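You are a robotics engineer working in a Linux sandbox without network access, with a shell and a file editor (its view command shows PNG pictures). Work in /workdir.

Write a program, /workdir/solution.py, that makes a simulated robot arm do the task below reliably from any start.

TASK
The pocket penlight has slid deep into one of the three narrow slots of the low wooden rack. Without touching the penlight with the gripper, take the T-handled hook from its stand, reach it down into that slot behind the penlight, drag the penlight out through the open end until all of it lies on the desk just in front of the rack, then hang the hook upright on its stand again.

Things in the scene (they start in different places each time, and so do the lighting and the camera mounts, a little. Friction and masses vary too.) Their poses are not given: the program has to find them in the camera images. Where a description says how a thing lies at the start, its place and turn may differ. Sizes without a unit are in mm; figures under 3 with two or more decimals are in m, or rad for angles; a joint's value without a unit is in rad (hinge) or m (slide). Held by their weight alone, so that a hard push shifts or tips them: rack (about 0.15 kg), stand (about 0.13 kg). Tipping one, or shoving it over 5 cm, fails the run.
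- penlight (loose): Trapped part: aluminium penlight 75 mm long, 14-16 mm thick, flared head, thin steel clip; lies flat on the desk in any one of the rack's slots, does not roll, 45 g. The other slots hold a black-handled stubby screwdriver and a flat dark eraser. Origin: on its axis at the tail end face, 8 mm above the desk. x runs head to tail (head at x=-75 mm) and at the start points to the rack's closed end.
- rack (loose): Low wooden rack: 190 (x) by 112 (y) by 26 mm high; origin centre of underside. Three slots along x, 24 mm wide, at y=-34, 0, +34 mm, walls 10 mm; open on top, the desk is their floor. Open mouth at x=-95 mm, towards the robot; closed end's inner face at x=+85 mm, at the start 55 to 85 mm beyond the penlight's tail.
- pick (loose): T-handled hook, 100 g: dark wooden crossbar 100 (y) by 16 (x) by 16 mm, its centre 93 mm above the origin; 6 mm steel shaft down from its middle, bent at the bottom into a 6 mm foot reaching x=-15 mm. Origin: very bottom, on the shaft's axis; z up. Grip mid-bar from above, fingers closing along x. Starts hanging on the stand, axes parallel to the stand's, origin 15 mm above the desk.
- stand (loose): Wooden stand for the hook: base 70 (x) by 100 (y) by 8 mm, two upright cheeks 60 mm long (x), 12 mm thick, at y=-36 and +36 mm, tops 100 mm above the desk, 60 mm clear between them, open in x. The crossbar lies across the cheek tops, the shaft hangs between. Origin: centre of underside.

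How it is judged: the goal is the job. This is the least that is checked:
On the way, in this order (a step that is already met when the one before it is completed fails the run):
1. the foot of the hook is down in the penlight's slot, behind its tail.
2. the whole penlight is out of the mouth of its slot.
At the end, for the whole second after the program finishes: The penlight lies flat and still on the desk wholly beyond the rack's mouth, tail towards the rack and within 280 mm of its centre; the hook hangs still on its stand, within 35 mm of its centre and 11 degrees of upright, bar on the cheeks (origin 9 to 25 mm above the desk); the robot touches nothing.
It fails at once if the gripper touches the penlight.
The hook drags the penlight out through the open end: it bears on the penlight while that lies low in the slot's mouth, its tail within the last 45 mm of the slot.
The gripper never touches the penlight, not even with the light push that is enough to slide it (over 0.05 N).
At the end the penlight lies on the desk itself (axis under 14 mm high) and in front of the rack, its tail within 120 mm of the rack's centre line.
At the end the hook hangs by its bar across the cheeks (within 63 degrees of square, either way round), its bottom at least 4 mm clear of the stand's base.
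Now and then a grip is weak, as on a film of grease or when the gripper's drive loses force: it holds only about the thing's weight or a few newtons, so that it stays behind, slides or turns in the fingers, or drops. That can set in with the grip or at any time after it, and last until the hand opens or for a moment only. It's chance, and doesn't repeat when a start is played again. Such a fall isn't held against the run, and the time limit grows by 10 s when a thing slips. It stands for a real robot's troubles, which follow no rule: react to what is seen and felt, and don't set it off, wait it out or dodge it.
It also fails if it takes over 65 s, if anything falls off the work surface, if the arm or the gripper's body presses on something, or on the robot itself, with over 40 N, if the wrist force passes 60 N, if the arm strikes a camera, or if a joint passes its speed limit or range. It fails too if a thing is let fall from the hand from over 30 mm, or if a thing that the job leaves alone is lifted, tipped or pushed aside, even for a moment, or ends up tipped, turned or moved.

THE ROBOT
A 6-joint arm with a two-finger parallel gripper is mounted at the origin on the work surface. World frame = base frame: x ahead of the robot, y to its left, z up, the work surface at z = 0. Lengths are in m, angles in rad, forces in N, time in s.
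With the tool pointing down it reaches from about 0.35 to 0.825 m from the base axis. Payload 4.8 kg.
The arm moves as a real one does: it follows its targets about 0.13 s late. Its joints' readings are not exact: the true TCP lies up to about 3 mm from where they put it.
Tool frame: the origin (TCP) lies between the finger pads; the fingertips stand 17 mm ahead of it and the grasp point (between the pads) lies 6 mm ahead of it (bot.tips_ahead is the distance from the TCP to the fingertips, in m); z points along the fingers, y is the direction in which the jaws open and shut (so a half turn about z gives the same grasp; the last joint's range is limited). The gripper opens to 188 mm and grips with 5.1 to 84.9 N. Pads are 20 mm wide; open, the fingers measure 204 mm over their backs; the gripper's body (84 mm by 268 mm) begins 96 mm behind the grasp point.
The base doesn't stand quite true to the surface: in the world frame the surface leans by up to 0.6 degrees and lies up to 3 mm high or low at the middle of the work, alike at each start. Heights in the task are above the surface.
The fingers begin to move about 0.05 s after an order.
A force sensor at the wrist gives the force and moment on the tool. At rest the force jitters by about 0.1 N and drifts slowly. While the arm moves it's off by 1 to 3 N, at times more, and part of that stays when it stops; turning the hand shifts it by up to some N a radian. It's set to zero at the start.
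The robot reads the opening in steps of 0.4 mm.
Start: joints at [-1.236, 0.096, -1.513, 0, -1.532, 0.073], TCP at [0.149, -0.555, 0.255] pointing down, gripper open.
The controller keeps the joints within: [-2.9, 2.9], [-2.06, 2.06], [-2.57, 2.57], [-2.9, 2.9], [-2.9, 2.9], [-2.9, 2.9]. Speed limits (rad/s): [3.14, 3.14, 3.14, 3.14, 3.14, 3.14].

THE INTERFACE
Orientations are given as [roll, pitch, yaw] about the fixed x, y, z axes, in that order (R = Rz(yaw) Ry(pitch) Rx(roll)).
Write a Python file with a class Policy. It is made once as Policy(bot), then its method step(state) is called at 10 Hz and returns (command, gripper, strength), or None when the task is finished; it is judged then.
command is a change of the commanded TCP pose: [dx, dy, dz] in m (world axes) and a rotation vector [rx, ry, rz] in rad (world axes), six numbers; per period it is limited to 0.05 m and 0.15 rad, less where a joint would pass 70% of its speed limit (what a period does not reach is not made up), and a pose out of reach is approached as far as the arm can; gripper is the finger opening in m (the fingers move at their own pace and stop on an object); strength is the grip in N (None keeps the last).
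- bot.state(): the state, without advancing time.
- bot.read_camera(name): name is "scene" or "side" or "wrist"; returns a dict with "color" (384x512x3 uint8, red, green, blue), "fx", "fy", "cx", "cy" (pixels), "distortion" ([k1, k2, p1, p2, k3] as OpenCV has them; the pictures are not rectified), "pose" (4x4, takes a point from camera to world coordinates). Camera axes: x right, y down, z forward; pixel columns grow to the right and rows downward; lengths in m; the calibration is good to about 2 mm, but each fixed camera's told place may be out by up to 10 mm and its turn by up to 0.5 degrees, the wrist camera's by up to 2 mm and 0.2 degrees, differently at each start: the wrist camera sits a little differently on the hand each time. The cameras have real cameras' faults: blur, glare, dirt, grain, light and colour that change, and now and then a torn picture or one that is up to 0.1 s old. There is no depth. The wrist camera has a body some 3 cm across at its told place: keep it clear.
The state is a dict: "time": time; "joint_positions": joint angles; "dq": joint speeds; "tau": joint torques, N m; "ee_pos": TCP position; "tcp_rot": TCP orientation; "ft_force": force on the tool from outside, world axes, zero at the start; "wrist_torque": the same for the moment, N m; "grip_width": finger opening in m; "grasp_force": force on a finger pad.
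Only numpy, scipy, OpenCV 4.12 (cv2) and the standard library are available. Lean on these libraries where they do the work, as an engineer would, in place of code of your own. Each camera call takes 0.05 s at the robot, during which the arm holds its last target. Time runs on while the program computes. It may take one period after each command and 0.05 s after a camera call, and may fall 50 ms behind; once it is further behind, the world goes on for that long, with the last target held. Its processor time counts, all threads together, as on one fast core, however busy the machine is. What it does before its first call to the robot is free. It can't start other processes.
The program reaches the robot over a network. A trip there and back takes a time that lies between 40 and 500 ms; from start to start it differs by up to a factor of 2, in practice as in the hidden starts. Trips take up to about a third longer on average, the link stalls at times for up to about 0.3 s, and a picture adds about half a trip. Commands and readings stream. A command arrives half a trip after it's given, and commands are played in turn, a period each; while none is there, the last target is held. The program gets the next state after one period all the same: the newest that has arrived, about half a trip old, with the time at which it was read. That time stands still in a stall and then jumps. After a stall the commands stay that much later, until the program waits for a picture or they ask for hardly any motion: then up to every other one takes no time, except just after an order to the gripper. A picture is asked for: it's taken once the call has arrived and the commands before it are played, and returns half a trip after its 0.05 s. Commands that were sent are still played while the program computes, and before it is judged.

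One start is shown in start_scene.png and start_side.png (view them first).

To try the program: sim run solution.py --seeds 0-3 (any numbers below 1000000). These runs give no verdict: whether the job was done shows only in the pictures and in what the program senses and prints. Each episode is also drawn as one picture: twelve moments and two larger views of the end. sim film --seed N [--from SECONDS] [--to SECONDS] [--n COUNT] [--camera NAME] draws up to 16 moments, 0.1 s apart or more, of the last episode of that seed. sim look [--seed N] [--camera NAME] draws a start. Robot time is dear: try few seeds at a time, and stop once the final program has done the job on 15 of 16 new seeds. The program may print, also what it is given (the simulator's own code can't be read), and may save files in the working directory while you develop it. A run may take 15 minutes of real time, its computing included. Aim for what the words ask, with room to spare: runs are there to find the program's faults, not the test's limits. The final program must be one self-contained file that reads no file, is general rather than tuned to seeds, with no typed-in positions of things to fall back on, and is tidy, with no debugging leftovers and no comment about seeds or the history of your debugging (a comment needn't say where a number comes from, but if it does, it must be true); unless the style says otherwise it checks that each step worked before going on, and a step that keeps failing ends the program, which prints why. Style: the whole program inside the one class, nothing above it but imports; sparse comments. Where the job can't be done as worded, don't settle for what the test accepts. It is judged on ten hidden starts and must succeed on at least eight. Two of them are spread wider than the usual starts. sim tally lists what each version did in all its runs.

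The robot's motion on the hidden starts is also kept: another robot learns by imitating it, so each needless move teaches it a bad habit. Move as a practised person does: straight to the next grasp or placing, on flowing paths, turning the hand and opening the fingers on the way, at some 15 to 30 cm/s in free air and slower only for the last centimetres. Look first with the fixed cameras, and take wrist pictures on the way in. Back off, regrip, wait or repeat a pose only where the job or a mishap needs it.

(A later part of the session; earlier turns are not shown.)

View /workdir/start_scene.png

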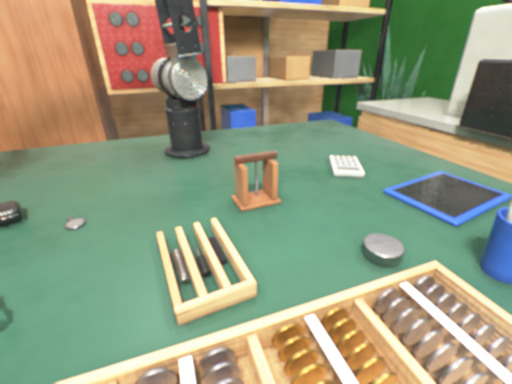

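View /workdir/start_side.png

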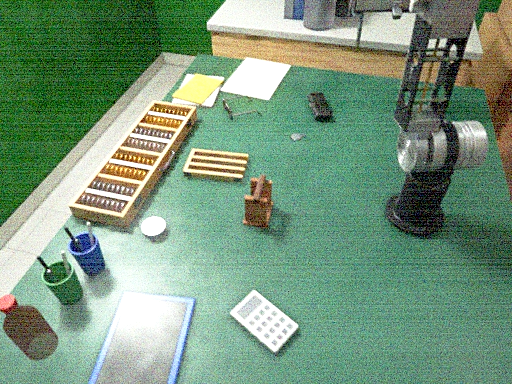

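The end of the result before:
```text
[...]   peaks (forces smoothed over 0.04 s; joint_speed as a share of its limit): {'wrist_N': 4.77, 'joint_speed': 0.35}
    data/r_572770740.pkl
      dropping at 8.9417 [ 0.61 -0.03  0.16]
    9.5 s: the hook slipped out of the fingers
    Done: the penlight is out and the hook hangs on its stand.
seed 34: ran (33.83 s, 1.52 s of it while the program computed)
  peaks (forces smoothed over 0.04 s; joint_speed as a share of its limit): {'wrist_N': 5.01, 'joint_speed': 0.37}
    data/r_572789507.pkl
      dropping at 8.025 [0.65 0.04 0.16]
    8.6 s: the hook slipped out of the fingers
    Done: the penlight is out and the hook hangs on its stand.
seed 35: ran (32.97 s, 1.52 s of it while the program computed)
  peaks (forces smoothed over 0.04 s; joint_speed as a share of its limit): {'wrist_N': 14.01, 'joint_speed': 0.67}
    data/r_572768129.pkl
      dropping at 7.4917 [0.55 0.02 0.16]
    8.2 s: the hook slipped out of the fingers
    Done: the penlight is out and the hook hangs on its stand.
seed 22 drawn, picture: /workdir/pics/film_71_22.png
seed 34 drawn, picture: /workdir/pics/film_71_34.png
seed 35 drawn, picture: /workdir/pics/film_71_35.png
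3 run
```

```bash
cd /workdir; sim run solution.py --seeds 100-115 | grep -v printed | tee final.txt; python3 - <<'E'
import re,cv2,numpy as np
F=re.findall(r'picture: (\S+)',open('/workdir/final.txt').read())
ims=[]
for f in F:
    im=cv2.imread(f); s=cv2.resize(im[675+130:675+380,600+150:600+420],None,fx=1.8,fy=1.8,interpolation=cv2.INTER_CUBIC); cv2.putText(s,f[-7:-4],(4,22),0,.7,(0,0,255),2); ims.append(s)
cv2.imwrite('/workdir/v.png',np.vstack([np.hstack(ims[i:i+4]) for i in range(0,16,4)]))
ims=[cv2.resize(cv2.imread(f)[450+40:675,900:1200],None,fx=1.65,fy=1.65,interpolation=cv2.INTER_CUBIC) for f in F]
cv2.imwrite('/workdir/v2.png',np.vstack([np.hstack(ims[i:i+4]) for i in range(0,16,4)]))
E
```

View /workdir/v.png

View /workdir/v2.png

```text
seed 100: ran (16.74 s, 0.35 s of it while the program computed)
  peaks (forces smoothed over 0.04 s; joint_speed as a share of its limit): {'wrist_N': 3.77, 'joint_speed': 0.26}
    Done: the penlight is out and the hook hangs on its stand.
seed 101: ran (18.56 s, 0.36 s of it while the program computed)
  peaks (forces smoothed over 0.04 s; joint_speed as a share of its limit): {'wrist_N': 4.09, 'joint_speed': 0.34}
    Done: the penlight is out and the hook hangs on its stand.
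seed 102: ran (16.69 s, 0.35 s of it while the program computed)
  peaks (forces smoothed over 0.04 s; joint_speed as a share of its limit): {'wrist_N': 3.82, 'joint_speed': 0.26}
    Done: the penlight is out and the hook hangs on its stand.
seed 103: ran (15.77 s, 0.46 s of it while the program computed)
  peaks (forces smoothed over 0.04 s; joint_speed as a share of its limit): {'wrist_N': 3.55, 'joint_speed': 0.24}
    Done: the penlight is out and the hook hangs on its stand.
seed 104: ran (17.16 s, 0.34 s of it while the program computed)
  peaks (forces smoothed over 0.04 s; joint_speed as a share of its limit): {'wrist_N': 16.29, 'joint_speed': 0.29}
    Done: the penlight is out and the hook hangs on its stand.
seed 105: ran (17.14 s, 0.38 s of it while the program computed)
  peaks (forces smoothed over 0.04 s; joint_speed as a share of its limit): {'wrist_N': 5.53, 'joint_speed': 0.33}
    Done: the penlight is out and the hook hangs on its stand.
seed 106: ran (16.94 s, 0.32 s of it while the program computed)
  peaks (forces smoothed over 0.04 s; joint_speed as a share of its limit): {'wrist_N': 4.14, 'joint_speed': 0.26}
    Done: the penlight is out and the hook hangs on its stand.
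seed 107: ran (16.46 s, 0.38 s of it while the program computed)
  peaks (forces smoothed over 0.04 s; joint_speed as a share of its limit): {'wrist_N': 6.33, 'joint_speed': 0.25}
    Done: the penlight is out and the hook hangs on its stand.
seed 108: ran (15.97 s, 0.39 s of it while the program computed)
  peaks (forces smoothed over 0.04 s; joint_speed as a share of its limit): {'wrist_N': 3.91, 'joint_speed': 0.26}
    Done: the penlight is out and the hook hangs on its stand.
seed 109: ran (17.42 s, 0.34 s of it while the program computed)
  peaks (forces smoothed over 0.04 s; joint_speed as a share of its limit): {'wrist_N': 4.57, 'joint_speed': 0.26}
    Done: the penlight is out and the hook hangs on its stand.
seed 110: ran (31.37 s, 0.53 s of it while the program computed)
  peaks (forces smoothed over 0.04 s; joint_speed as a share of its limit): {'wrist_N': 6.12, 'joint_speed': 0.31}
    7.9 s: the penlight is not seen in the rack
    16.6 s: the penlight is not seen in the rack
    25.6 s: the penlight is not seen in the rack
    Giving up: the penlight is not seen in the rack
seed 111: ran (16.64 s, 0.36 s of it while the program computed)
  peaks (forces smoothed over 0.04 s; joint_speed as a share of its limit): {'wrist_N': 3.81, 'joint_speed': 0.21}
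    Done: the penlight is out and the hook hangs on its stand.
seed 112: ran (16.64 s, 0.38 s of it while the program computed)
  peaks (forces smoothed over 0.04 s; joint_speed as a share of its limit): {'wrist_N': 3.66, 'joint_speed': 0.34}
    Done: the penlight is out and the hook hangs on its stand.
seed 113: ran (17.15 s, 0.34 s of it while the program computed)
  peaks (forces smoothed over 0.04 s; joint_speed as a share of its limit): {'wrist_N': 5.31, 'joint_speed': 0.31}
    Done: the penlight is out and the hook hangs on its stand.
seed 114: ran (16.91 s, 0.33 s of it while the program computed)
  peaks (forces smoothed over 0.04 s; joint_speed as a share of its limit): {'wrist_N': 4.18, 'joint_speed': 0.34}
    Done: the penlight is out and the hook hangs on its stand.
seed 115: ran (15.77 s, 0.3 s of it while the program computed)
  peaks (forces smoothed over 0.04 s; joint_speed as a share of its limit): {'wrist_N': 3.98, 'joint_speed': 0.36}
    Done: the penlight is out and the hook hangs on its stand.
seed 100 drawn, picture: /workdir/pics/film_87_100.png
seed 101 drawn, picture: /workdir/pics/film_87_101.png
seed 102 drawn, picture: /workdir/pics/film_87_102.png
seed 103 drawn, picture: /workdir/pics/film_87_103.png
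seed 104 drawn, picture: /workdir/pics/film_87_104.png
seed 105 drawn, picture: /workdir/pics/film_87_105.png
seed 106 drawn, picture: /workdir/pics/film_87_106.png
seed 107 drawn, picture: /workdir/pics/film_87_107.png
seed 108 drawn, picture: /workdir/pics/film_87_108.png
seed 109 drawn, picture: /workdir/pics/film_87_109.png
seed 110 drawn, picture: /workdir/pics/film_87_110.png
seed 111 drawn, picture: /workdir/pics/film_87_111.png
seed 112 drawn, picture: /workdir/pics/film_87_112.png
seed 113 drawn, picture: /workdir/pics/film_87_113.png
seed 114 drawn, picture: /workdir/pics/film_87_114.png
seed 115 drawn, picture: /workdir/pics/film_87_115.png
16 run
```

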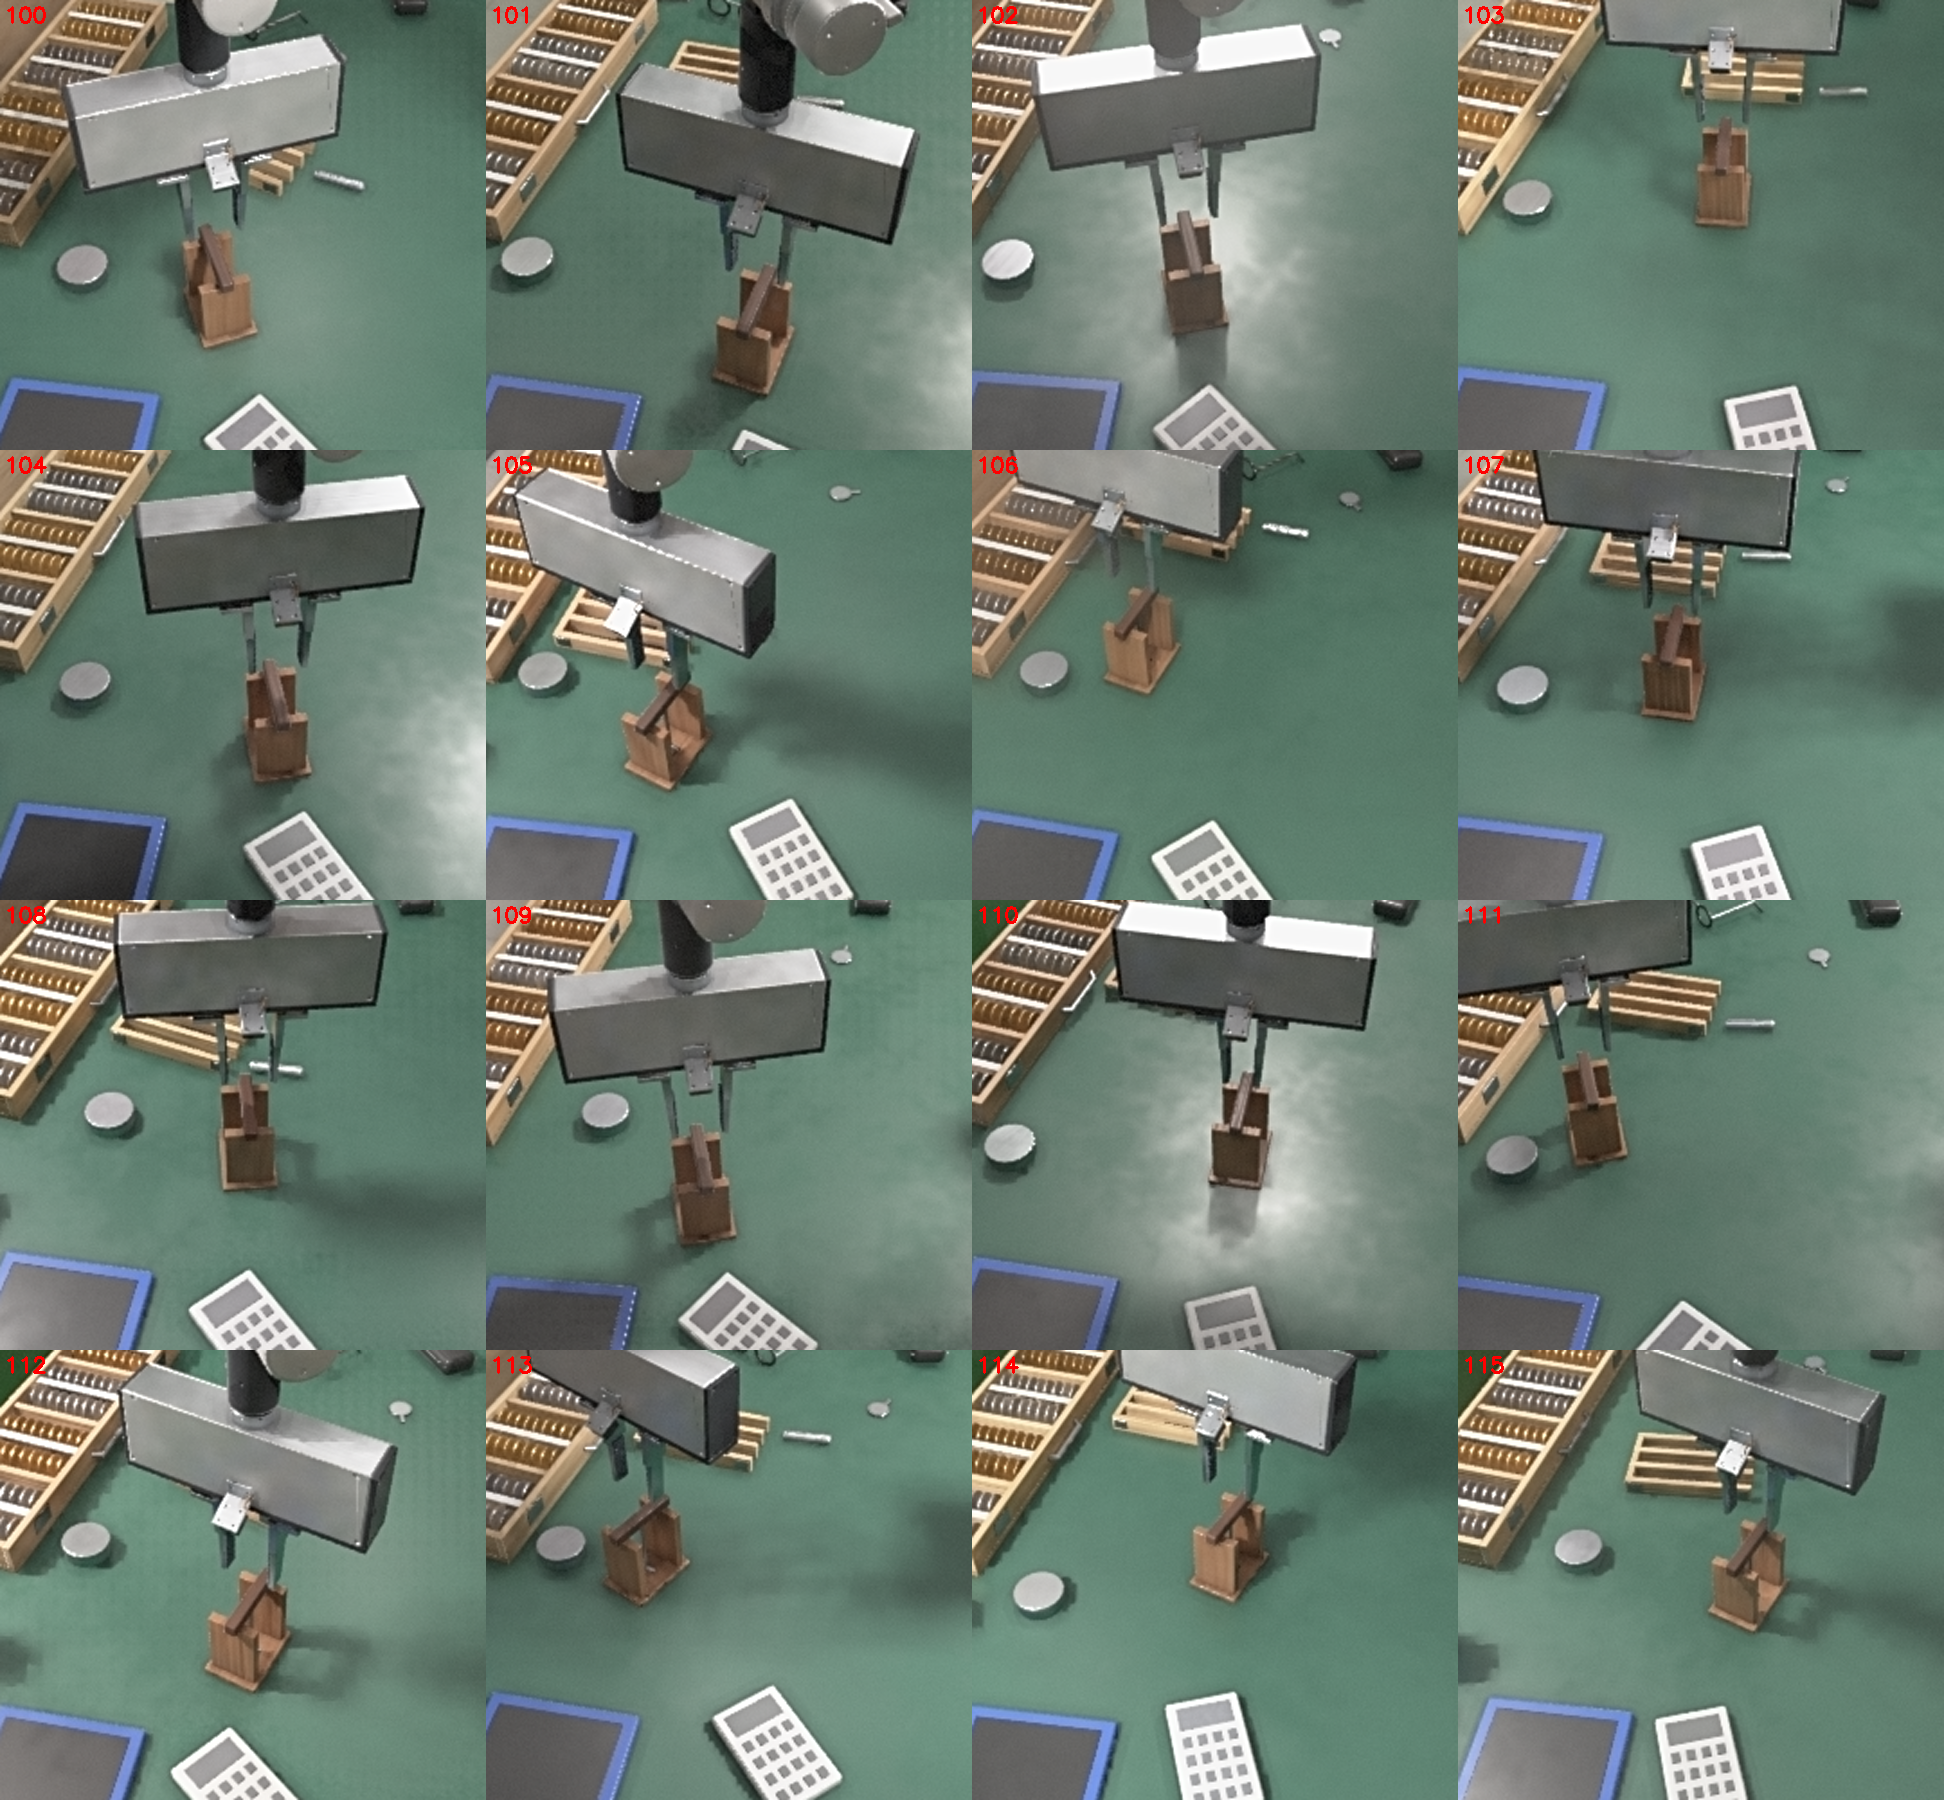

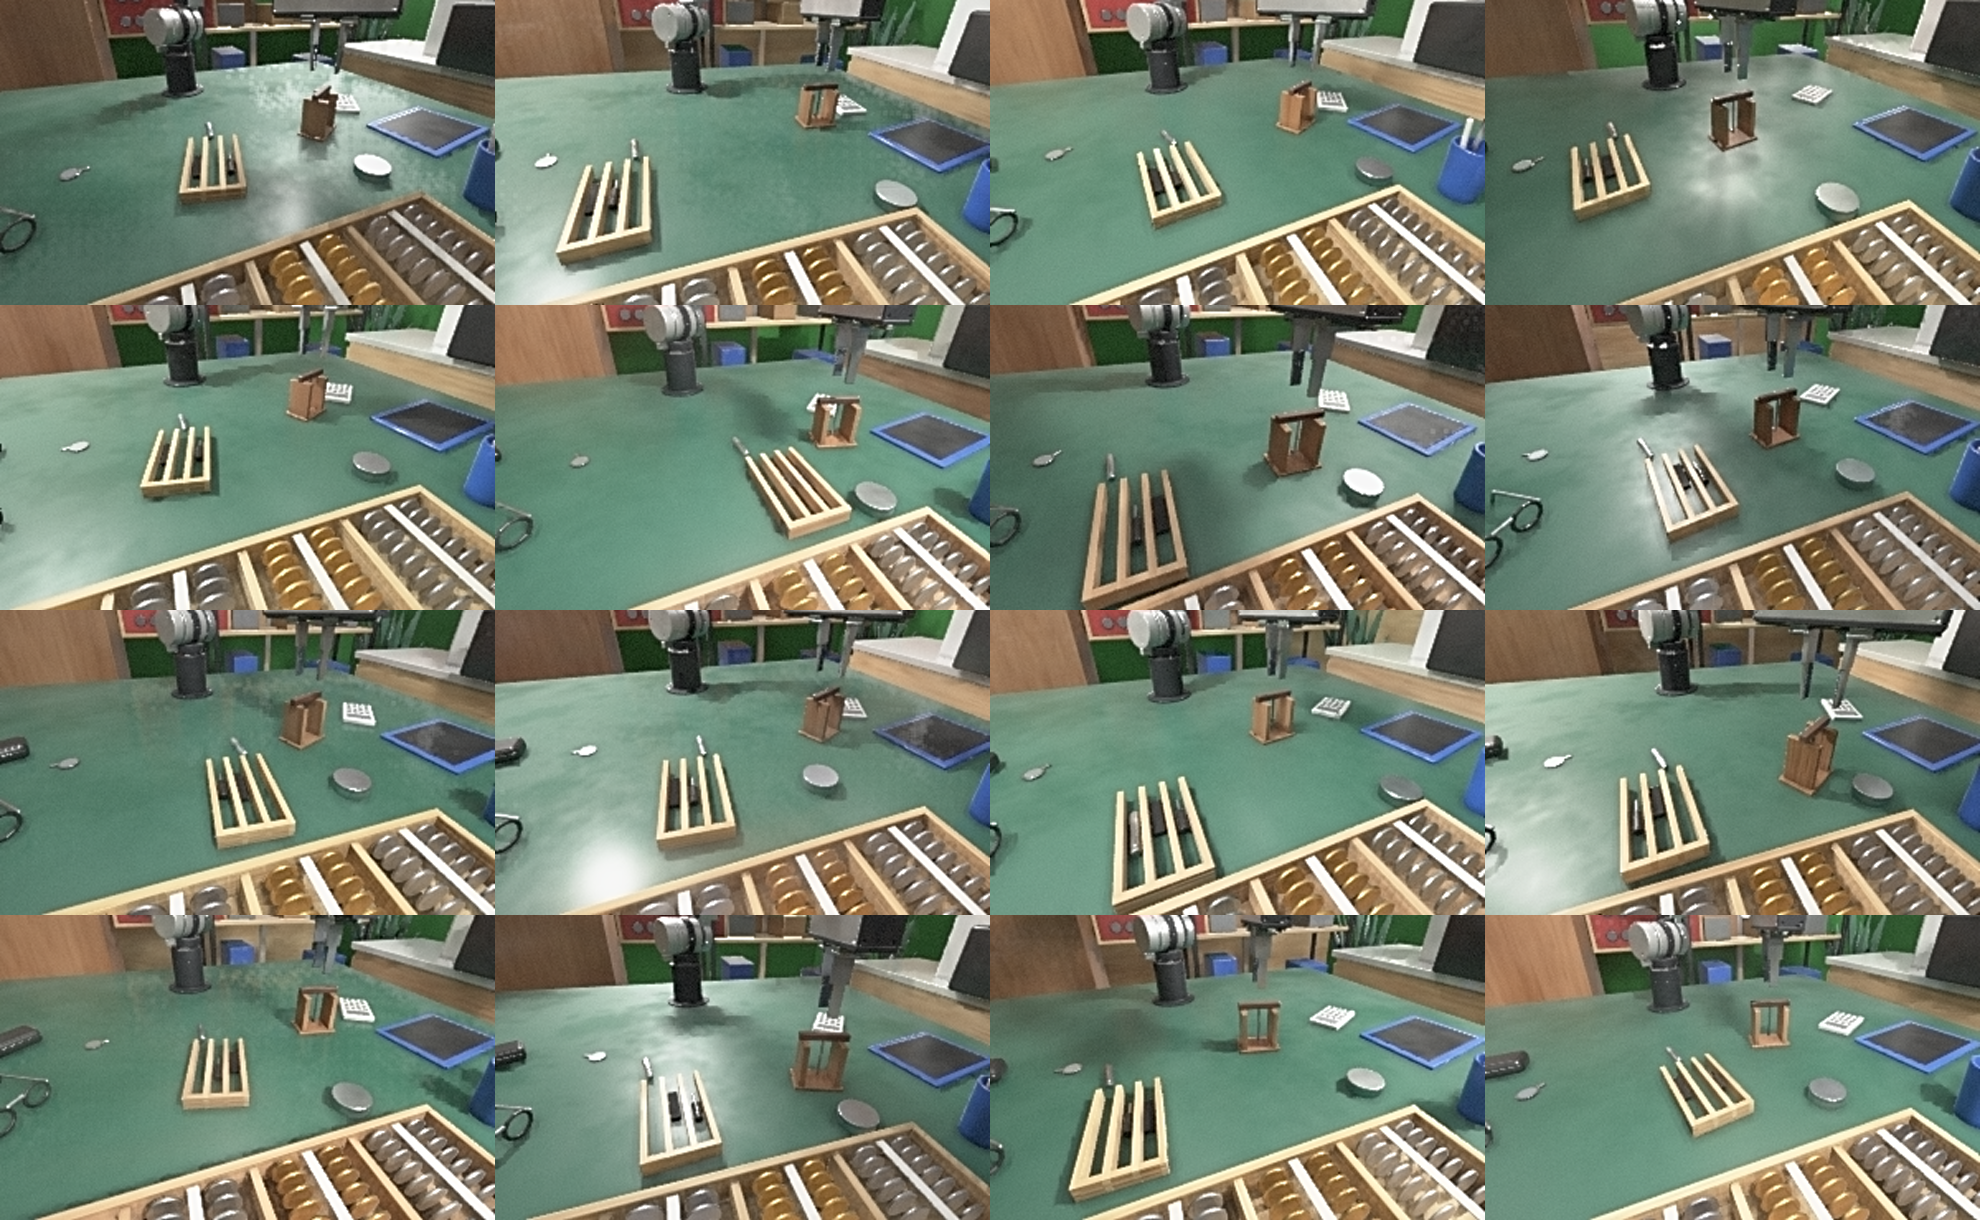

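```bash
cd /workdir && cat solution.py && cat wrap.py off.py t7.py && ls -t data | head
```

```text
import contextlib
import itertools

import cv2
import numpy as np
from scipy.ndimage import gaussian_filter1d, maximum_filter1d, median_filter
from scipy.spatial.transform import Rotation


class Policy:
    # Shapes are lists of boxes (low corner, high corner). The hook's frame is at the centre of its bar.
    RACK = 1e-3 * np.array([[[-95, y - 5, 0], [95, y + 5, 26]] for y in (-51, -17, 17, 51)]
                           + [[[85, -56, 0], [95, 56, 26]]])
    STAND = 1e-3 * np.array([[[-35, -50, 0], [35, 50, 8]]]
                            + [[[-30, y - 6, 0], [30, y + 6, 100]] for y in (-36, 36)])
    BAR = 1e-3 * np.array([[[-7.3, -49.5, -7.3], [7.3, 49.5, 7.3]]])  # undersize, for its rounded edges
    PEN = 1e-3 * np.array([[[-75, -8, 0], [0, 8, 17]]])
    BAR_HEIGHT, BAR_END, SHAFT, FOOT = 0.108, 0.0497, 0.093, 0.015
    STAND_AND_BAR = np.concatenate([STAND, BAR + [0, 0, BAR_HEIGHT]])
    MOUTH, CLOSED_END, SLOTS, PEN_LENGTH = -0.095, 0.085, (-0.034, 0.0, 0.034), 0.075

    MID_GRIP = np.array([[0, -1, 0, 0], [-1, 0, 0, 0], [0, 0, -1, -0.010], [0, 0, 0, 1]])  # the hook in the tool frame
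    SHOULDER_HEIGHT, WRIST_TO_TCP, WRIST_REACH = 0.246, 0.354, (0.33, 0.89)

    # What rises on stepping from the desk onto a thing, as weights on (red, green, blue, woodiness).
    PALE_WOOD, ANY_WOOD = (0.4, 0, 0, 0.4), (0, 0, 0, 1)

    UP = np.array([0.0, 0.0, 1.0])
    PERIOD, SPEED, ACCEL, TURN_RATE, STRENGTH = 0.1, 0.28, 0.8, 1.2, 20.0
    FOOT_CLEARANCE, FINGER_ROOM = 0.005, 0.014

    class Setback(Exception):
        """A step did not work and has to be tried again."""

    def __init__(self, bot):
        cv2.setNumThreads(1)
        self.bot = bot
        self.wireframes = {id(boxes): self.wireframe(boxes, spacing) for boxes, spacing in
                           ((self.RACK, 0.006), (self.STAND, 0.004), (self.BAR, 0.002))}
        self.unlocated = {"rack", "stand"}
        self.slot = self.pen = self.held = self.lost_at = self.bar_colour = None
        self.pen_out, self.foot_reach, self.failed_grips = False, self.FOOT, []
        self.script = self.job()

    def step(self, state):
        self.state = state
        return next(self.script, None)

    # The job

    def job(self):
        self.target, self.opening = self.hand(), self.state["grip_width"]
        self.mount = np.linalg.inv(self.target) @ self.bot.read_camera("wrist")["pose"]
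        setbacks = []
        while len(setbacks) < 7 and (not setbacks or setbacks.count(setbacks[-1]) < 3):
            try:
                yield from self.remaining_steps()
                print("Done: the penlight is out and the hook hangs on its stand.")
                return
            except self.Setback as setback:
                setbacks.append(str(setback))
                print(f"{self.state['time']:.1f} s: {setback}")
        print(f"Giving up: {setbacks[-1]}")
        if self.held is not None:
            with contextlib.suppress(self.Setback):
                yield from self.hang_hook()
                yield from self.move(self.frame(z=0.07) @ self.target)

    def remaining_steps(self):
        if self.held is not None:
            yield from self.hang_hook()
        if self.unlocated:
            self.survey()
        if self.lost_at is not None:
            yield from self.retrieve_hook()
        if not self.pen_out:
            yield from self.take_hook()
            yield from self.reach_into_slot()
            yield from self.drag_penlight()
            yield from self.hang_hook()
        yield from self.find_hung_hook()

    def survey(self):
        self.fixed_views = [self.look("scene"), self.look("side")]
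        if "rack" in self.unlocated:
            self.rack = self.locate("rack", self.RACK, 0.018, 1.2)
        if "stand" in self.unlocated:
            stand = self.locate("stand", self.STAND_AND_BAR, 0.05, 1.5)
            self.stand = stand @ self.frame(yaw=np.pi * (stand[0, 0] < 0))
        self.unlocated = set()

        # Of the two ways round to hold the bar, take the nearer one unless the last joint would run out of range.
        twist = max(np.arctan2(thing[1, 3], thing[0, 3]) - self.yaw(thing) for thing in (self.rack, self.stand))
        self.side = 1 if twist < 1.1 else -1
        self.mid_grip = np.diag([self.side, self.side, 1, 1]) @ self.MID_GRIP

    def find_hung_hook(self):
        self.opening = 0.05
        yield from self.move(self.stand @ self.frame(z=self.BAR_HEIGHT + 0.075) @ np.linalg.inv(self.mid_grip))
        yield from self.wait(2)
        for _ in range(3):
            view = self.look("wrist")
            seen, stand = self.fit(view, self.STAND, self.stand, [0.01, 0.01, 0.0005, 0, 0, 0.1],
                                   [0.021, 0.021, 0, 0, 0, 0.2], self.ANY_WOOD)
            if seen < 0.4:
                continue
            self.stand = stand
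            seen, bar = self.bar_on_stand(view)
            if seen:
                top = self.patch(view, bar, np.linspace(-0.004, 0.004, 5), np.linspace(-0.04, 0.04, 41), 0.008)
                self.bar_colour = np.median(top, axis=(0, 1))
                return bar
        if self.bar_colour is None:
            self.unlocated.add("stand")
        else:
            self.lost_at = self.stand[:3, 3]
        raise self.Setback("the hook is not seen on its stand")

    def take_hook(self):
        bar = yield from self.find_hung_hook()
        yield from self.move(bar @ np.linalg.inv(self.mid_grip), speed=0.18)
        yield from self.wait(1)
        yield from self.grip(0.016)
        self.target[2, 3] = self.hand()[2, 3]  # the commanded and the measured height differ a little
        self.held, self.lean = self.mid_grip.copy(), np.eye(4)
        self.held[[0, 2], 3] = (np.linalg.inv(self.hand()) @ bar)[[0, 2], 3]

    def reach_into_slot(self):
        lookout = self.hook_at(self.rack, *((0.025, 0.08) if self.side > 0 else (0.065, -0.04)), 0.07)
        yield from self.move(lookout, self.over_stand(self.target, lookout))
        yield from self.wait(1)
        scene = self.look("scene")
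        for _ in range(3):
            view = self.look("wrist")
            seen, rack = self.fit(view, self.RACK, self.rack, [0.01, 0.01, 0.0003, 0, 0, 0.1],
                                  [0.024, 0.021, 0, 0, 0, 0.09], self.PALE_WOOD)
            best, second, _ = self.rank_slots(view, rack)
            if seen > 0.5 and (self.slot is not None or best[0] > max(1.25 * second[0], 1.5)):
                break
        else:
            self.unlocated.add("rack")
            raise self.Setback("the penlight is not seen in the rack")
        self.rack = rack
        if self.slot is None:
            self.shine, self.slot, self.tail, _ = best
            self.pen = rack @ self.frame(self.tail, self.slot)
        self.lane = np.clip(best[3], self.slot - 0.0025, self.slot + 0.0025) if best[1] == self.slot else self.slot
        self.check_grip(scene, view)

        bottom = self.hook_at(self.rack, (self.tail + self.CLOSED_END + self.FOOT) / 2, self.lane, self.FOOT_CLEARANCE)
        short = yield from self.lower(bottom, [bottom[:3, 3] + 0.062 * self.UP], speed=0.2, blend=0.035)
        if short is not None:
            yield from self.move(self.frame(z=0.003) @ self.target)
            self.held = self.held @ self.frame(z=-short - 0.003)
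            if short > 0.014:
                self.check_grip(self.look("scene"), self.look("wrist"))
                raise self.Setback("the hook's foot did not go down into the slot")
        yield from self.renew_weak_grip()

    def drag_penlight(self):
        inside, beyond = self.MOUTH + 0.035, self.MOUTH - 0.022
        yield from self.move(self.hook_at(self.rack, inside + self.FOOT, self.lane, self.FOOT_CLEARANCE), speed=0.14)

        # Pushed from behind, the penlight swings aside unless the foot is steered after its head.
        view = self.look("wrist")
        foot = self.apply(np.linalg.inv(self.rack) @ view["hand"] @ self.held, [-self.FOOT, 0, -self.SHAFT])
        seen, head, _ = self.find_head(view, self.MOUTH - 0.004, 0.3)
        swing = 1.2 * (head[1] - foot[1]) / (foot[0] - head[0]) if seen else 0.0
        lane = np.clip(self.lane + swing * (inside - beyond), self.slot - 0.007, self.slot + 0.007)
        yield from self.move(self.hook_at(self.rack, beyond + self.foot_reach, lane, self.FOOT_CLEARANCE), speed=0.1)
        yield from self.renew_weak_grip()

        scene, view = self.look("scene"), self.look("wrist")
        self.check_grip(scene, view)
        seen, head, slant = self.find_head(view, beyond - 0.012, 0.8)
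        pen = self.frame(*head, slant) @ self.frame(self.PEN_LENGTH)
        at_foot = seen and abs(pen[1, 3] - lane) < 0.014 and -0.026 < pen[0, 3] - beyond < 0.014
        glare = self.patch(view, self.rack, head[:1] - 0.008, head[1:2], 0.009)[0, 0, 0] > 14
        if not at_foot and (self.slot_shine(view) > 0.45 * self.shine or (seen and not glare and pen[0, 3] > self.MOUTH)):
            raise self.Setback("the penlight did not come all the way out")
        self.pen = self.rack @ (pen if at_foot else self.frame(beyond, lane))
        self.pen_out = True

    def hang_hook(self):
        seat = self.stand @ self.frame(z=self.BAR_HEIGHT + 0.0005) @ self.lean @ np.linalg.inv(self.held)
        rise = self.target[:3, 3] + 0.005 * self.rack[:3, 0]
        rise[2] = max(rise[2], seat[2, 3] + 0.065)
        short = yield from self.lower(seat, [rise, *self.over_stand(seat, self.target)[::-1]])
        if short is not None and short > 0.03:
            yield from self.move(self.frame(z=0.03) @ self.target)
            raise self.Setback("the hook did not go down onto its stand")
        yield from self.release()

    def over_stand(self, seat, other):
        """Via points from the hook's seat towards another pose that keep its foot clear of the cheeks."""
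        clear, heading = seat[:3, 3] + 0.118 * self.UP, (other - seat)[:3, 3] * [1, 1, 0]
        return [clear, clear + min(0.5, 0.11 / (np.linalg.norm(heading) + 1e-6)) * heading]

    # Slips

    def check_grip(self, scene, wrist):
        """Update the hook's place in the fingers: slide and tilt from the scene camera, the rest from the wrist's."""
        hand, slipped = wrist["hand"], False
        seen, rack = self.fit(scene, self.RACK, self.rack, [0.007, 0.007, 0.007, 0, 0, 0],
                              [0.015, 0.015, 0.015, 0, 0, 0], self.PALE_WOOD)
        if seen > 0.4:
            hand = self.frame(*(rack - self.rack)[:3, 3]) @ hand
            scene = {**scene, "screens": [(self.hand_shape(self.state["grip_width"]), hand)]}
            still, _ = self.fit(scene, self.BAR, hand @ self.held, [0, 0.005, 0.0005, 0.005, 0, 0],
                                [0, 0.009, 0.003, 0.06, 0, 0], self.ANY_WOOD)
            moved, bar = self.fit(scene, self.BAR, hand @ self.held, [0, 0.005, 0.01, 0.1, 0, 0],
                                  [0, 0.009, 0.03, 0.42, 0, 0], self.ANY_WOOD)
            change = np.linalg.inv(hand @ self.held) @ bar
            tilt = np.arcsin(change[2, 1])
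            slipped = moved > max(0.5, still + 0.1) and (abs(change[2, 3]) > 0.006 or abs(tilt) > 0.08)
            if slipped:
                self.held = self.nudge(self.held, [0, 0, change[2, 3], tilt, 0, 0])
        shifts = np.linspace(-1, 1, 49) * (0.012 if slipped else 0.005)
        end = self.end_evidence(wrist, wrist["hand"] @ self.held, shifts - self.side * self.BAR_END)
        if end.max() > 0.4:
            self.held = self.held @ self.frame(y=shifts[end.argmax()] * (1.0 if slipped else 0.6))

    def renew_weak_grip(self):
        """With the hook's foot at the desk, a grip that has lost its force can be taken again on the spot."""
        for _ in range(3):
            if self.state["grasp_force"] > 0.5 * self.STRENGTH:
                return
            yield from self.wait(1)
        print(f"{self.state['time']:.1f} s: the grip is weak, taking it again")
        self.opening = self.gripped + 0.006
        yield from self.wait(1)
        yield from self.grip(self.gripped)

    def retrieve_hook(self):
        """Find the hook where it fell, pick it up by its bar's ends or its shaft, and hang it up."""
        self.opening = 0.188
        x, y, _ = self.lost_at
        lookout = self.frame(x, y, 0.25, np.arctan2(y, x)) @ np.linalg.inv(self.mid_grip)
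        yield from self.move(lookout, [np.r_[self.target[:2, 3], 0.25]] if self.target[2, 3] < 0.16 else [])
        yield from self.wait(4)
        overview = self.look("wrist")
        bar = self.fallen_bar(overview, self.lost_at)
        if bar is None:
            self.lost_at = None
            return
        if bar[2, 2] < -0.9:
            yield from self.topple(bar)
            raise self.Setback("the hook stood on its bar and had to be laid down")
        choice, width, held, self.lean = self.plan_pick_up(bar, overview)
        self.opening = width + self.FINGER_ROOM
        back = bar @ np.linalg.inv(held) @ self.frame(z=-0.07)
        yield from self.move(back, [np.r_[back[:2, 3], 0.18]])
        yield from self.wait(3)
        view = self.look("wrist")
        seen, bar = self.fit(view, self.BAR, bar, [0, 0.005, 0.005, 0.05, 0, 0], [0, 0.006, 0.006, 0.06, 0, 0])
        if seen < 0.45:
            raise self.Setback("the fallen hook is not seen clearly")
        short = yield from self.lower(bar @ np.linalg.inv(held), [], speed=0.035)
        try:
            if short is not None:
                yield from self.move(self.frame(z=0.001) @ self.target)
                if short > 0.006:
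                    raise self.Setback("something is in the way of the fallen hook")
            yield from self.grip(width)
        except self.Setback:
            self.failed_grips.append(choice)
            yield from self.move(back)
            raise
        self.held, self.lost_at = np.linalg.inv(self.hand()) @ bar, None
        self.held[1, 3] = 0.0
        self.foot_reach = 0.003  # the foot may now point either way
        yield from self.hang_hook()
        back = self.target @ self.frame(z=-0.04)
        yield from self.move(self.frame(z=0.05) @ back, [back[:3, 3]])

    def topple(self, bar):
        """Tip an upside-down hook over, away from the rack and the stand or else towards the robot."""
        def crowding(way):
            landing = bar[:2, 3] + 0.08 * way * bar[:2, 0]
            room = sum(min(np.linalg.norm(landing - thing[:2, 3]), 0.14) for thing in (self.rack, self.stand))
            return np.linalg.norm(landing) - 3 * room

        push = min((1, -1), key=crowding) * bar[:3, 0]
        yaw = self.yaw(bar) + np.pi * (bar[:2, 0] @ bar[:2, 3] < 0)
        start = self.frame(*(bar[:2, 3] - 0.04 * push[:2]), 0.085, yaw) @ np.linalg.inv(self.mid_grip)
        self.opening = 0.0
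        yield from self.move(start, [start[:3, 3] + 0.1 * self.UP])
        yield from self.move(self.frame(*(0.07 * push)) @ start, speed=0.08)

    def plan_pick_up(self, bar, view):
        """Choose a grip on the fallen hook: (its place along the shaft, its width, the hook in the hand,
< truncated lines 292-583 >
...nts)
        seen = ((pixels > 4) & (pixels < np.array(view["wood"].shape[::-1]) - 5)).all(1)
        for boxes, place in screens + view["screens"]:
            back = np.linalg.inv(place)
            seen &= ~self.hits(boxes, self.apply(back, view["eye"]), self.apply(back, points))
        return seen

    def visible_edges(self, view, boxes, pose):
        """Pixels on a shape's visible edges, their normals, which side is solid, and their motion per change of pose."""
        points, along = self.wireframes[id(boxes)]
        seen = self.in_sight(view, self.apply(pose, points), [(self.grown(boxes, -2e-4), pose)])
        points, along = points[seen], along[seen]
        pixels = self.project(view, self.apply(pose, points))
        eye = self.apply(np.linalg.inv(pose), view["eye"])
        across = np.cross(along, points - eye)
        across *= 5e-4 / np.linalg.norm(across, axis=1, keepdims=True)
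        solid = 1.0 * self.hits(boxes, eye, points + across, 9) - self.hits(boxes, eye, points - across, 9)
        tangent, side = (self.project(view, self.apply(pose, points + d)) - pixels for d in (5e-4 * along, across))
        normal = tangent[:, ::-1] * [1, -1]
        normal *= np.sign((side * normal).sum(1, keepdims=True)) / (np.linalg.norm(normal, axis=1, keepdims=True) + 1e-12)
        motion = [self.project(view, self.apply(self.nudge(pose, d), points)) - pixels for d in 1e-4 * np.eye(6)]
        return pixels, normal, solid, np.array(motion) / 1e-4

    def edge_evidence(self, image, pixels, normal, solid, cue):
        pixels, normal = np.float32(pixels), np.float32(normal)
        change = self.sample(image, pixels + normal) - self.sample(image, pixels - normal)
        contrast = np.sqrt(np.einsum("ijk,ijk->ij", change, change))
        inward = np.einsum("ijk,k->ij", change, np.float32(cue)) * np.float32(solid)
        return contrast / (contrast + 1.5) + 0.7 * inward / (abs(inward) + 0.5)

    def fit(self, view, boxes, pose, spread, search=(0,) * 6, cue=(0, 0, 0, 0)):
        """Fit a pose to the picture's edges; returns the share of edge points found, and the pose.
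        For each of the shape's six axes, spread is the uncertainty and search the range that is scanned first."""
        search, pitch = np.array(search, float), np.repeat([0.003, 0.003 / abs(boxes).max()], 3)
        for blur in (1.2, 0.3):
            pixels, normal, solid, motion = self.visible_edges(view, boxes, pose)
            if len(pixels) < 10:
                return 0.0, pose
            ticks = [np.linspace(-w, w, 2 * int(np.ceil(w / p - 0.01)) + 1) for w, p in zip(search, pitch)]
            grid = np.float32(list(itertools.product(*ticks)))
            moved = cv2.gemm(grid, np.float32(motion.reshape(6, -1)), 1, None, 0).reshape(len(grid), -1, 2)
            image = cv2.GaussianBlur(view["look"], (0, 0), blur)
            score = self.edge_evidence(image, moved + np.float32(pixels), normal, solid, cue).sum(1)
            pose = self.nudge(pose, grid[score.argmax()])
            search, pitch = np.minimum(search, pitch), pitch / 3

        spread, total = np.array(spread, float), np.zeros(6)
        for reach in (3, 2):
            pixels, normal, solid, motion = self.visible_edges(view, boxes, pose)
            if len(pixels) < 10:
                return 0.0, pose
            steps = np.arange(-reach - 1, reach + 2)[:, None, None]
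            evidence = self.edge_evidence(view["look"], pixels + steps * normal, normal, solid, cue)
            peak = evidence[1:-1].argmax(0) + 1
            left, mid, right = (evidence[peak + k, np.arange(len(peak))] for k in (-1, 0, 1))
            weight = strength = np.clip(mid, 0, 1) * (mid >= np.maximum(left, right))
            offset = peak - reach - 1 + np.clip(0.5 * (right - left) / (2 * mid - left - right + 1e-6), -0.5, 0.5)
            slope = (motion * normal).sum(2).T * spread
            for _ in range(6):
                weighted = slope.T * weight
                delta = np.linalg.solve(weighted @ slope + 1.7 * np.eye(6), weighted @ offset - 1.7 * total)
                miss = offset - slope @ delta
                weight = strength / (1 + strength * (miss / 0.7) ** 2)
            pose, total = self.nudge(pose, spread * delta), total + delta
        return np.mean((abs(miss) < 1.3) & (strength > 0.25)), pose

    def bar_on_stand(self, view):
        """(Whether seen, its pose) for the bar: a strip unlike both its sides that runs on unchanged over the cheeks."""
        xs, ys, found = np.arange(-0.034, 0.0341, 0.001), np.arange(-0.044, 0.0441, 0.001), []
        untouched = self.bar_colour is None
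        for yaw in [0.0] if untouched else np.arange(-0.2, 0.201, 0.025):
            hung = self.stand @ self.frame(z=self.BAR_HEIGHT, yaw=yaw)
            strip = self.patch(view, hung, xs, ys, 0.003)
            body, beside = cv2.blur(strip, (1, 11)), cv2.blur(strip, (1, 3))
            ridge = np.minimum(*[np.linalg.norm(body[10:-10] - flank, axis=2) for flank in (beside[:-20], beside[20:])])
            breaks = np.linalg.norm(body[10:-10, 3:] - body[10:-10, :-3], axis=2)
            grain = np.sqrt(np.maximum(cv2.blur(strip ** 2, (1, 11)) - body ** 2, 0).sum(2))[10:-10]
            score = (ridge / (ridge + 2)).mean(1) - 0.3 * breaks.mean(1) - 0.1 * grain.mean(1)
            found.append((score.max(), hung @ self.frame(xs[10 + score.argmax()])))
        score, bar = max(found, key=lambda match: match[0])
        shifts = np.arange(-0.016, 0.0161, 0.0005)
        near, far = (self.end_evidence(view, bar, shifts + sign * self.side * self.BAR_END) for sign in (-1, 1))
        ends = near + maximum_filter1d(far, 9)
        bar = bar @ self.frame(y=shifts[ends.argmax()])
        sides, bar = self.fit(view, self.BAR, bar, [0.003, 0, 0, 0, 0, 0.01 if untouched else 0.05])
        return score + sides > (0.55 if untouched else 0.7) and ends.max() > 0.45, bar

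    def end_evidence(self, view, bar, ys):
        """How much the bar seems to end at each y: a change along it that does not go on beside it."""
        xs = np.arange(-14, 15) * 1e-3
        change = self.patch(view, bar, xs, ys + 7e-4, 0.003) - self.patch(view, bar, xs, ys - 7e-4, 0.003)
        besides = 0, change[:3].mean(0), change[-3:].mean(0)
        own = np.min([np.linalg.norm(change[10:19].mean(0) - beside, axis=1) for beside in besides], axis=0)
        return gaussian_filter1d(own / (own + 1), 2)

    def rank_slots(self, view, rack):
        """(brightness, slot, tail's x, tail's y) of the longest bright thing in each slot, the brightest first."""
        xs, found = np.arange(self.MOUTH, self.CLOSED_END, 0.001), []
        for slot in self.SLOTS:
            ys = slot + np.arange(-8, 9) * 1e-3
            red = self.patch(view, rack, xs, ys, 0.01)[..., 0]
            line = median_filter(red, (1, 11))[:, 5:12].max(1)
            clear = self.in_sight(view, self.apply(rack, np.outer(xs, [1, 0, 0]) + [0, slot, 0.01]), [])
            clear[:138] = True
            score, tail = max((np.percentile(line[t - 72:t - 3], 25) - np.median(line[t + 4:t + 40][clear[t + 4:t + 40]])
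                               + 0.5 * (line[t - 6:t].mean() - line[t:t + 6].mean()), t) for t in range(85, 131))
            across = np.maximum(red[tail - 30:tail - 3].mean(0) - red[tail + 3:tail + 12].mean(0), 1e-3)
            found.append((score, slot, xs[tail], np.average(ys, weights=across)))
        return sorted(found, reverse=True)

    def slot_shine(self, view):
        """How much brighter than its empty far end the penlight's slot is, at its brightest over 30 mm."""
        xs = np.arange(self.MOUTH + 0.015, self.CLOSED_END - 0.012, 0.001)
        line = self.patch(view, self.rack, xs, self.slot + np.arange(-4, 5) * 1e-3, 0.01)[..., 0].mean(1)
        return np.convolve(line, np.ones(30) / 30, "valid").max() - np.median(line[-35:])

    def find_head(self, view, start, widest):
        """Follow the penlight outwards from x = start in front of its slot: (whether seen, its head, its slant)."""
        xs, ys, found = np.arange(0, 0.09, 0.001), np.arange(-0.03, 0.0301, 0.001), []
        for slant in np.arange(-widest, widest + 0.01, 0.05):
            ray = self.frame(start, self.slot, yaw=np.pi + slant)
            strip = self.patch(view, self.rack @ ray, xs, ys, 0.009)[..., 0]
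            body, beside = cv2.blur(strip, (11, 1)), cv2.blur(strip, (3, 1))
            ridge = np.maximum(body[:, 11:-11] - np.maximum(beside[:, :-22], beside[:, 22:]), 0)
            gain = np.cumsum(ridge - max(0.45 * ridge[6:24].mean(0).max(), 0.4), axis=0)
            end, side = np.unravel_index(gain.argmax(), gain.shape)
            seen = end > 15 and ridge[:end, side].mean() > 0.8
            found.append((gain.max(), seen, self.apply(ray, [xs[end], ys[side + 11], 0]), slant))
        return max(found, key=lambda match: match[0])[1:]

    def fallen_bar(self, view, spot):
        """The hook near a spot, by its bar's colour and outline, or None. A bar with no shaft beside it is upside down."""
        cell, level = 0.002, 0.02
        ticks = np.arange(-0.32, 0.32, cell)
        ground = np.stack(np.broadcast_arrays(spot[0] + ticks[:, None], spot[1] + ticks, level), -1)
        unlike = self.patch(view, np.eye(4), spot[0] + ticks, spot[1] + ticks, level) - self.bar_colour
        tone = np.r_[self.bar_colour[:3], 0] / np.linalg.norm(self.bar_colour[:3])
        shade = np.einsum("ijk,k->ij", unlike, tone)
        like = np.exp(-(np.sum(unlike ** 2, axis=2) - 0.97 * shade ** 2) / 3)
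        points = ground.reshape(-1, 3)
        was_desk = [self.shows_desk(fixed, ground) & self.in_sight(fixed, points, []) for fixed in self.fixed_views]
        free = np.any(was_desk, axis=0) | self.inside(self.grown(self.RACK, 0.02), self.rack, points)
        like *= (free & self.in_sight(view, points, [(self.STAND, self.stand)])).reshape(like.shape)
        u, v = np.mgrid[-34:35, -34:35] * cell
        found = []
        for yaw in np.arange(0, np.pi, 0.08):
            x, y = abs(u * np.cos(yaw) + v * np.sin(yaw)), abs(v * np.cos(yaw) - u * np.sin(yaw))
            core, ring = (x < 0.006) & (y < 0.048), (x < 0.018) & (y < 0.064) & ((x > 0.011) | (y > 0.054))
            score = cv2.filter2D(like, -1, core / core.sum() - ring / ring.sum())
            for row, col in np.argwhere((score > 0.15) & (score == cv2.dilate(score, np.ones((15, 15))))):
                for turn in (yaw, yaw + np.pi):
                    shaft = self.shaft_evidence(view, self.frame(*ground[row, col], turn))
                    found.append((score[row, col] + shaft, ground[row, col], turn, False))
                found.append((score[row, col] + 0.62, ground[row, col], yaw, True))
        score, centre, yaw, standing = max(found, key=lambda match: match[0], default=(0, None, 0, False))
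        if score < 1.1:
            return None
        if standing:
            return self.frame(*centre, yaw) @ np.diag([1, -1, -1, 1])
        bar = self.resting_pose(view["eye"], centre, yaw)
        return self.fit(view, self.BAR, bar, [0, 0.005, 0.005, 0.1, 0, 0], [0, 0.003, 0.003, 0.06, 0, 0])[1]

    def shaft_evidence(self, view, bar):
        """How much a thin, even line seems to run from the bar's middle along its frame's x."""
        strip = self.patch(view, bar, np.arange(0.014, 0.08, 0.001), np.arange(-0.013, 0.0131, 0.001), -0.008)
        ridge = np.minimum(*[np.linalg.norm(strip[:, 5:-5] - flank, axis=2) for flank in (strip[:, :-10], strip[:, 10:])])
        breaks = np.linalg.norm(strip[3:, 5:-5] - strip[:-3, 5:-5], axis=2)
        return np.max(np.mean(ridge / (ridge + 1), axis=0) - 0.1 * np.median(breaks, axis=0))


import pickle as _pk, time as _t
_Base = Policy
class _Bot:
    def __init__(s, bot, owner): s.b=bot; s.o=owner; s.tips_ahead=bot.tips_ahead
    def state(s): return s.b.state()
    def read_camera(s, n):
        r=s.b.read_camera(n); s.o.pics.append((n,r,s.b.state(),s.o.where(),None if s.o.held is None else s.o.held.copy())); return r
class Policy(_Base):
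    def __init__(s, bot):
        np.set_printoptions(suppress=True,precision=2,linewidth=200)
        s.log=[]; s.pics=[]; s.name='data/r_%d.pkl'%(_t.time_ns()//1000%10**9); print(s.name); s.weak=[]
        super().__init__(_Bot(bot,s))
    def where(s):
        import sys
        f=sys._getframe(); n=[]
        while f:
            n.append(f.f_code.co_name); f=f.f_back
        return n[3]
    def note(s,*a): print('  %.1f'%s.state['time'],*[round(float(x),2) if np.isscalar(x) and not isinstance(x,(str,bool,np.bool_)) else x for x in a])
    def phase(s):
        g=s.script; n=[]
        while g is not None and hasattr(g,'gi_code'): n.append(g.gi_code.co_name); g=g.gi_yieldfrom
        return '/'.join(n[2:])
    def step(s,st):
        if s.held is not None and st['grasp_force']<0.8*s.STRENGTH: s.weak.append((round(st['time'],1),round(st['grasp_force'],1)))
        try: c=super().step(st)
        except Exception:
            import traceback; traceback.print_exc(); print(traceback.format_exc()); c=None
        s.log.append((st,s.target[:3,3].copy(),s.target[:3,:3].copy(),s.phase()))
        if c is None or st['time']>70:
            if s.weak: print('WEAK',s.weak[:8],len(s.weak))
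            _pk.dump((s.log,s.pics,{k:getattr(s,k,None) for k in('rack','stand','slot','mount','bar_colour','pen','shine')}),open(s.name,'wb'))
        return c
import glob,pickle,cv2,numpy as np,time,sys,os
from solution import Policy
from scipy.spatial.transform import Rotation
np.set_printoptions(suppress=True,precision=2,linewidth=200)
class Bot:
    def read_camera(s,n): return s.r
P=Policy(Bot())
def view(pic,meta):
    n,r,st,tag,held=pic; P.bot.r=r; P.state=st; P.held=held; P.mount=meta['mount']; return P.look(n)
def runs(pat=None):
    for f in sorted(glob.glob('data/r_*'),key=os.path.getmtime):
        d=pickle.load(open(f,'rb'))
        if len(d)==3 and (pat is None or any(p in f for p in pat)): yield f,*d
def show(v): return np.uint8(np.clip(v['look'][...,2::-1]**2-10,0,255))
def sheet(ims,n,name='v.png'):
    ims=ims+[ims[0]*0]*(-len(ims)%n); cv2.imwrite(name,np.vstack([np.hstack(ims[i:i+n]) for i in range(0,len(ims),n)]))
from off import *
ims=[]
for f,log,pics,meta in runs(sys.argv[1:] or None):
    p=[p for p in pics if p[3]=='reach_into_slot' and p[0]=='wrist']
    if not p: continue
    v=view(p[0],meta); r=P.rank_slots(v,meta['rack'])
    im=P.patch(v,meta['rack'],np.arange(-.1,.1,.0005),np.arange(-.06,.06,.0005),.01); im=np.ascontiguousarray(show({'look':im}).transpose(1,0,2))
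    for k,(a,s,t,y) in enumerate(r): cv2.putText(im,'%.1f'%a,(330,int((s+.063)*2000)),0,.5,(0,0,255) if k else (255,255,0),2); cv2.circle(im,(int((t+.1)*2000),int((y+.06)*2000)),2,(255,0,255),-1)
    ims.append(im)
sheet(ims[-30:],5)
r_572770740.pkl
r_572789507.pkl
r_572768129.pkl
r_404891194.pkl
r_404685610.pkl
r_404684810.pkl
r_65339818.pkl
r_52459051.pkl
r_49998663.pkl
r_36443603.pkl
```

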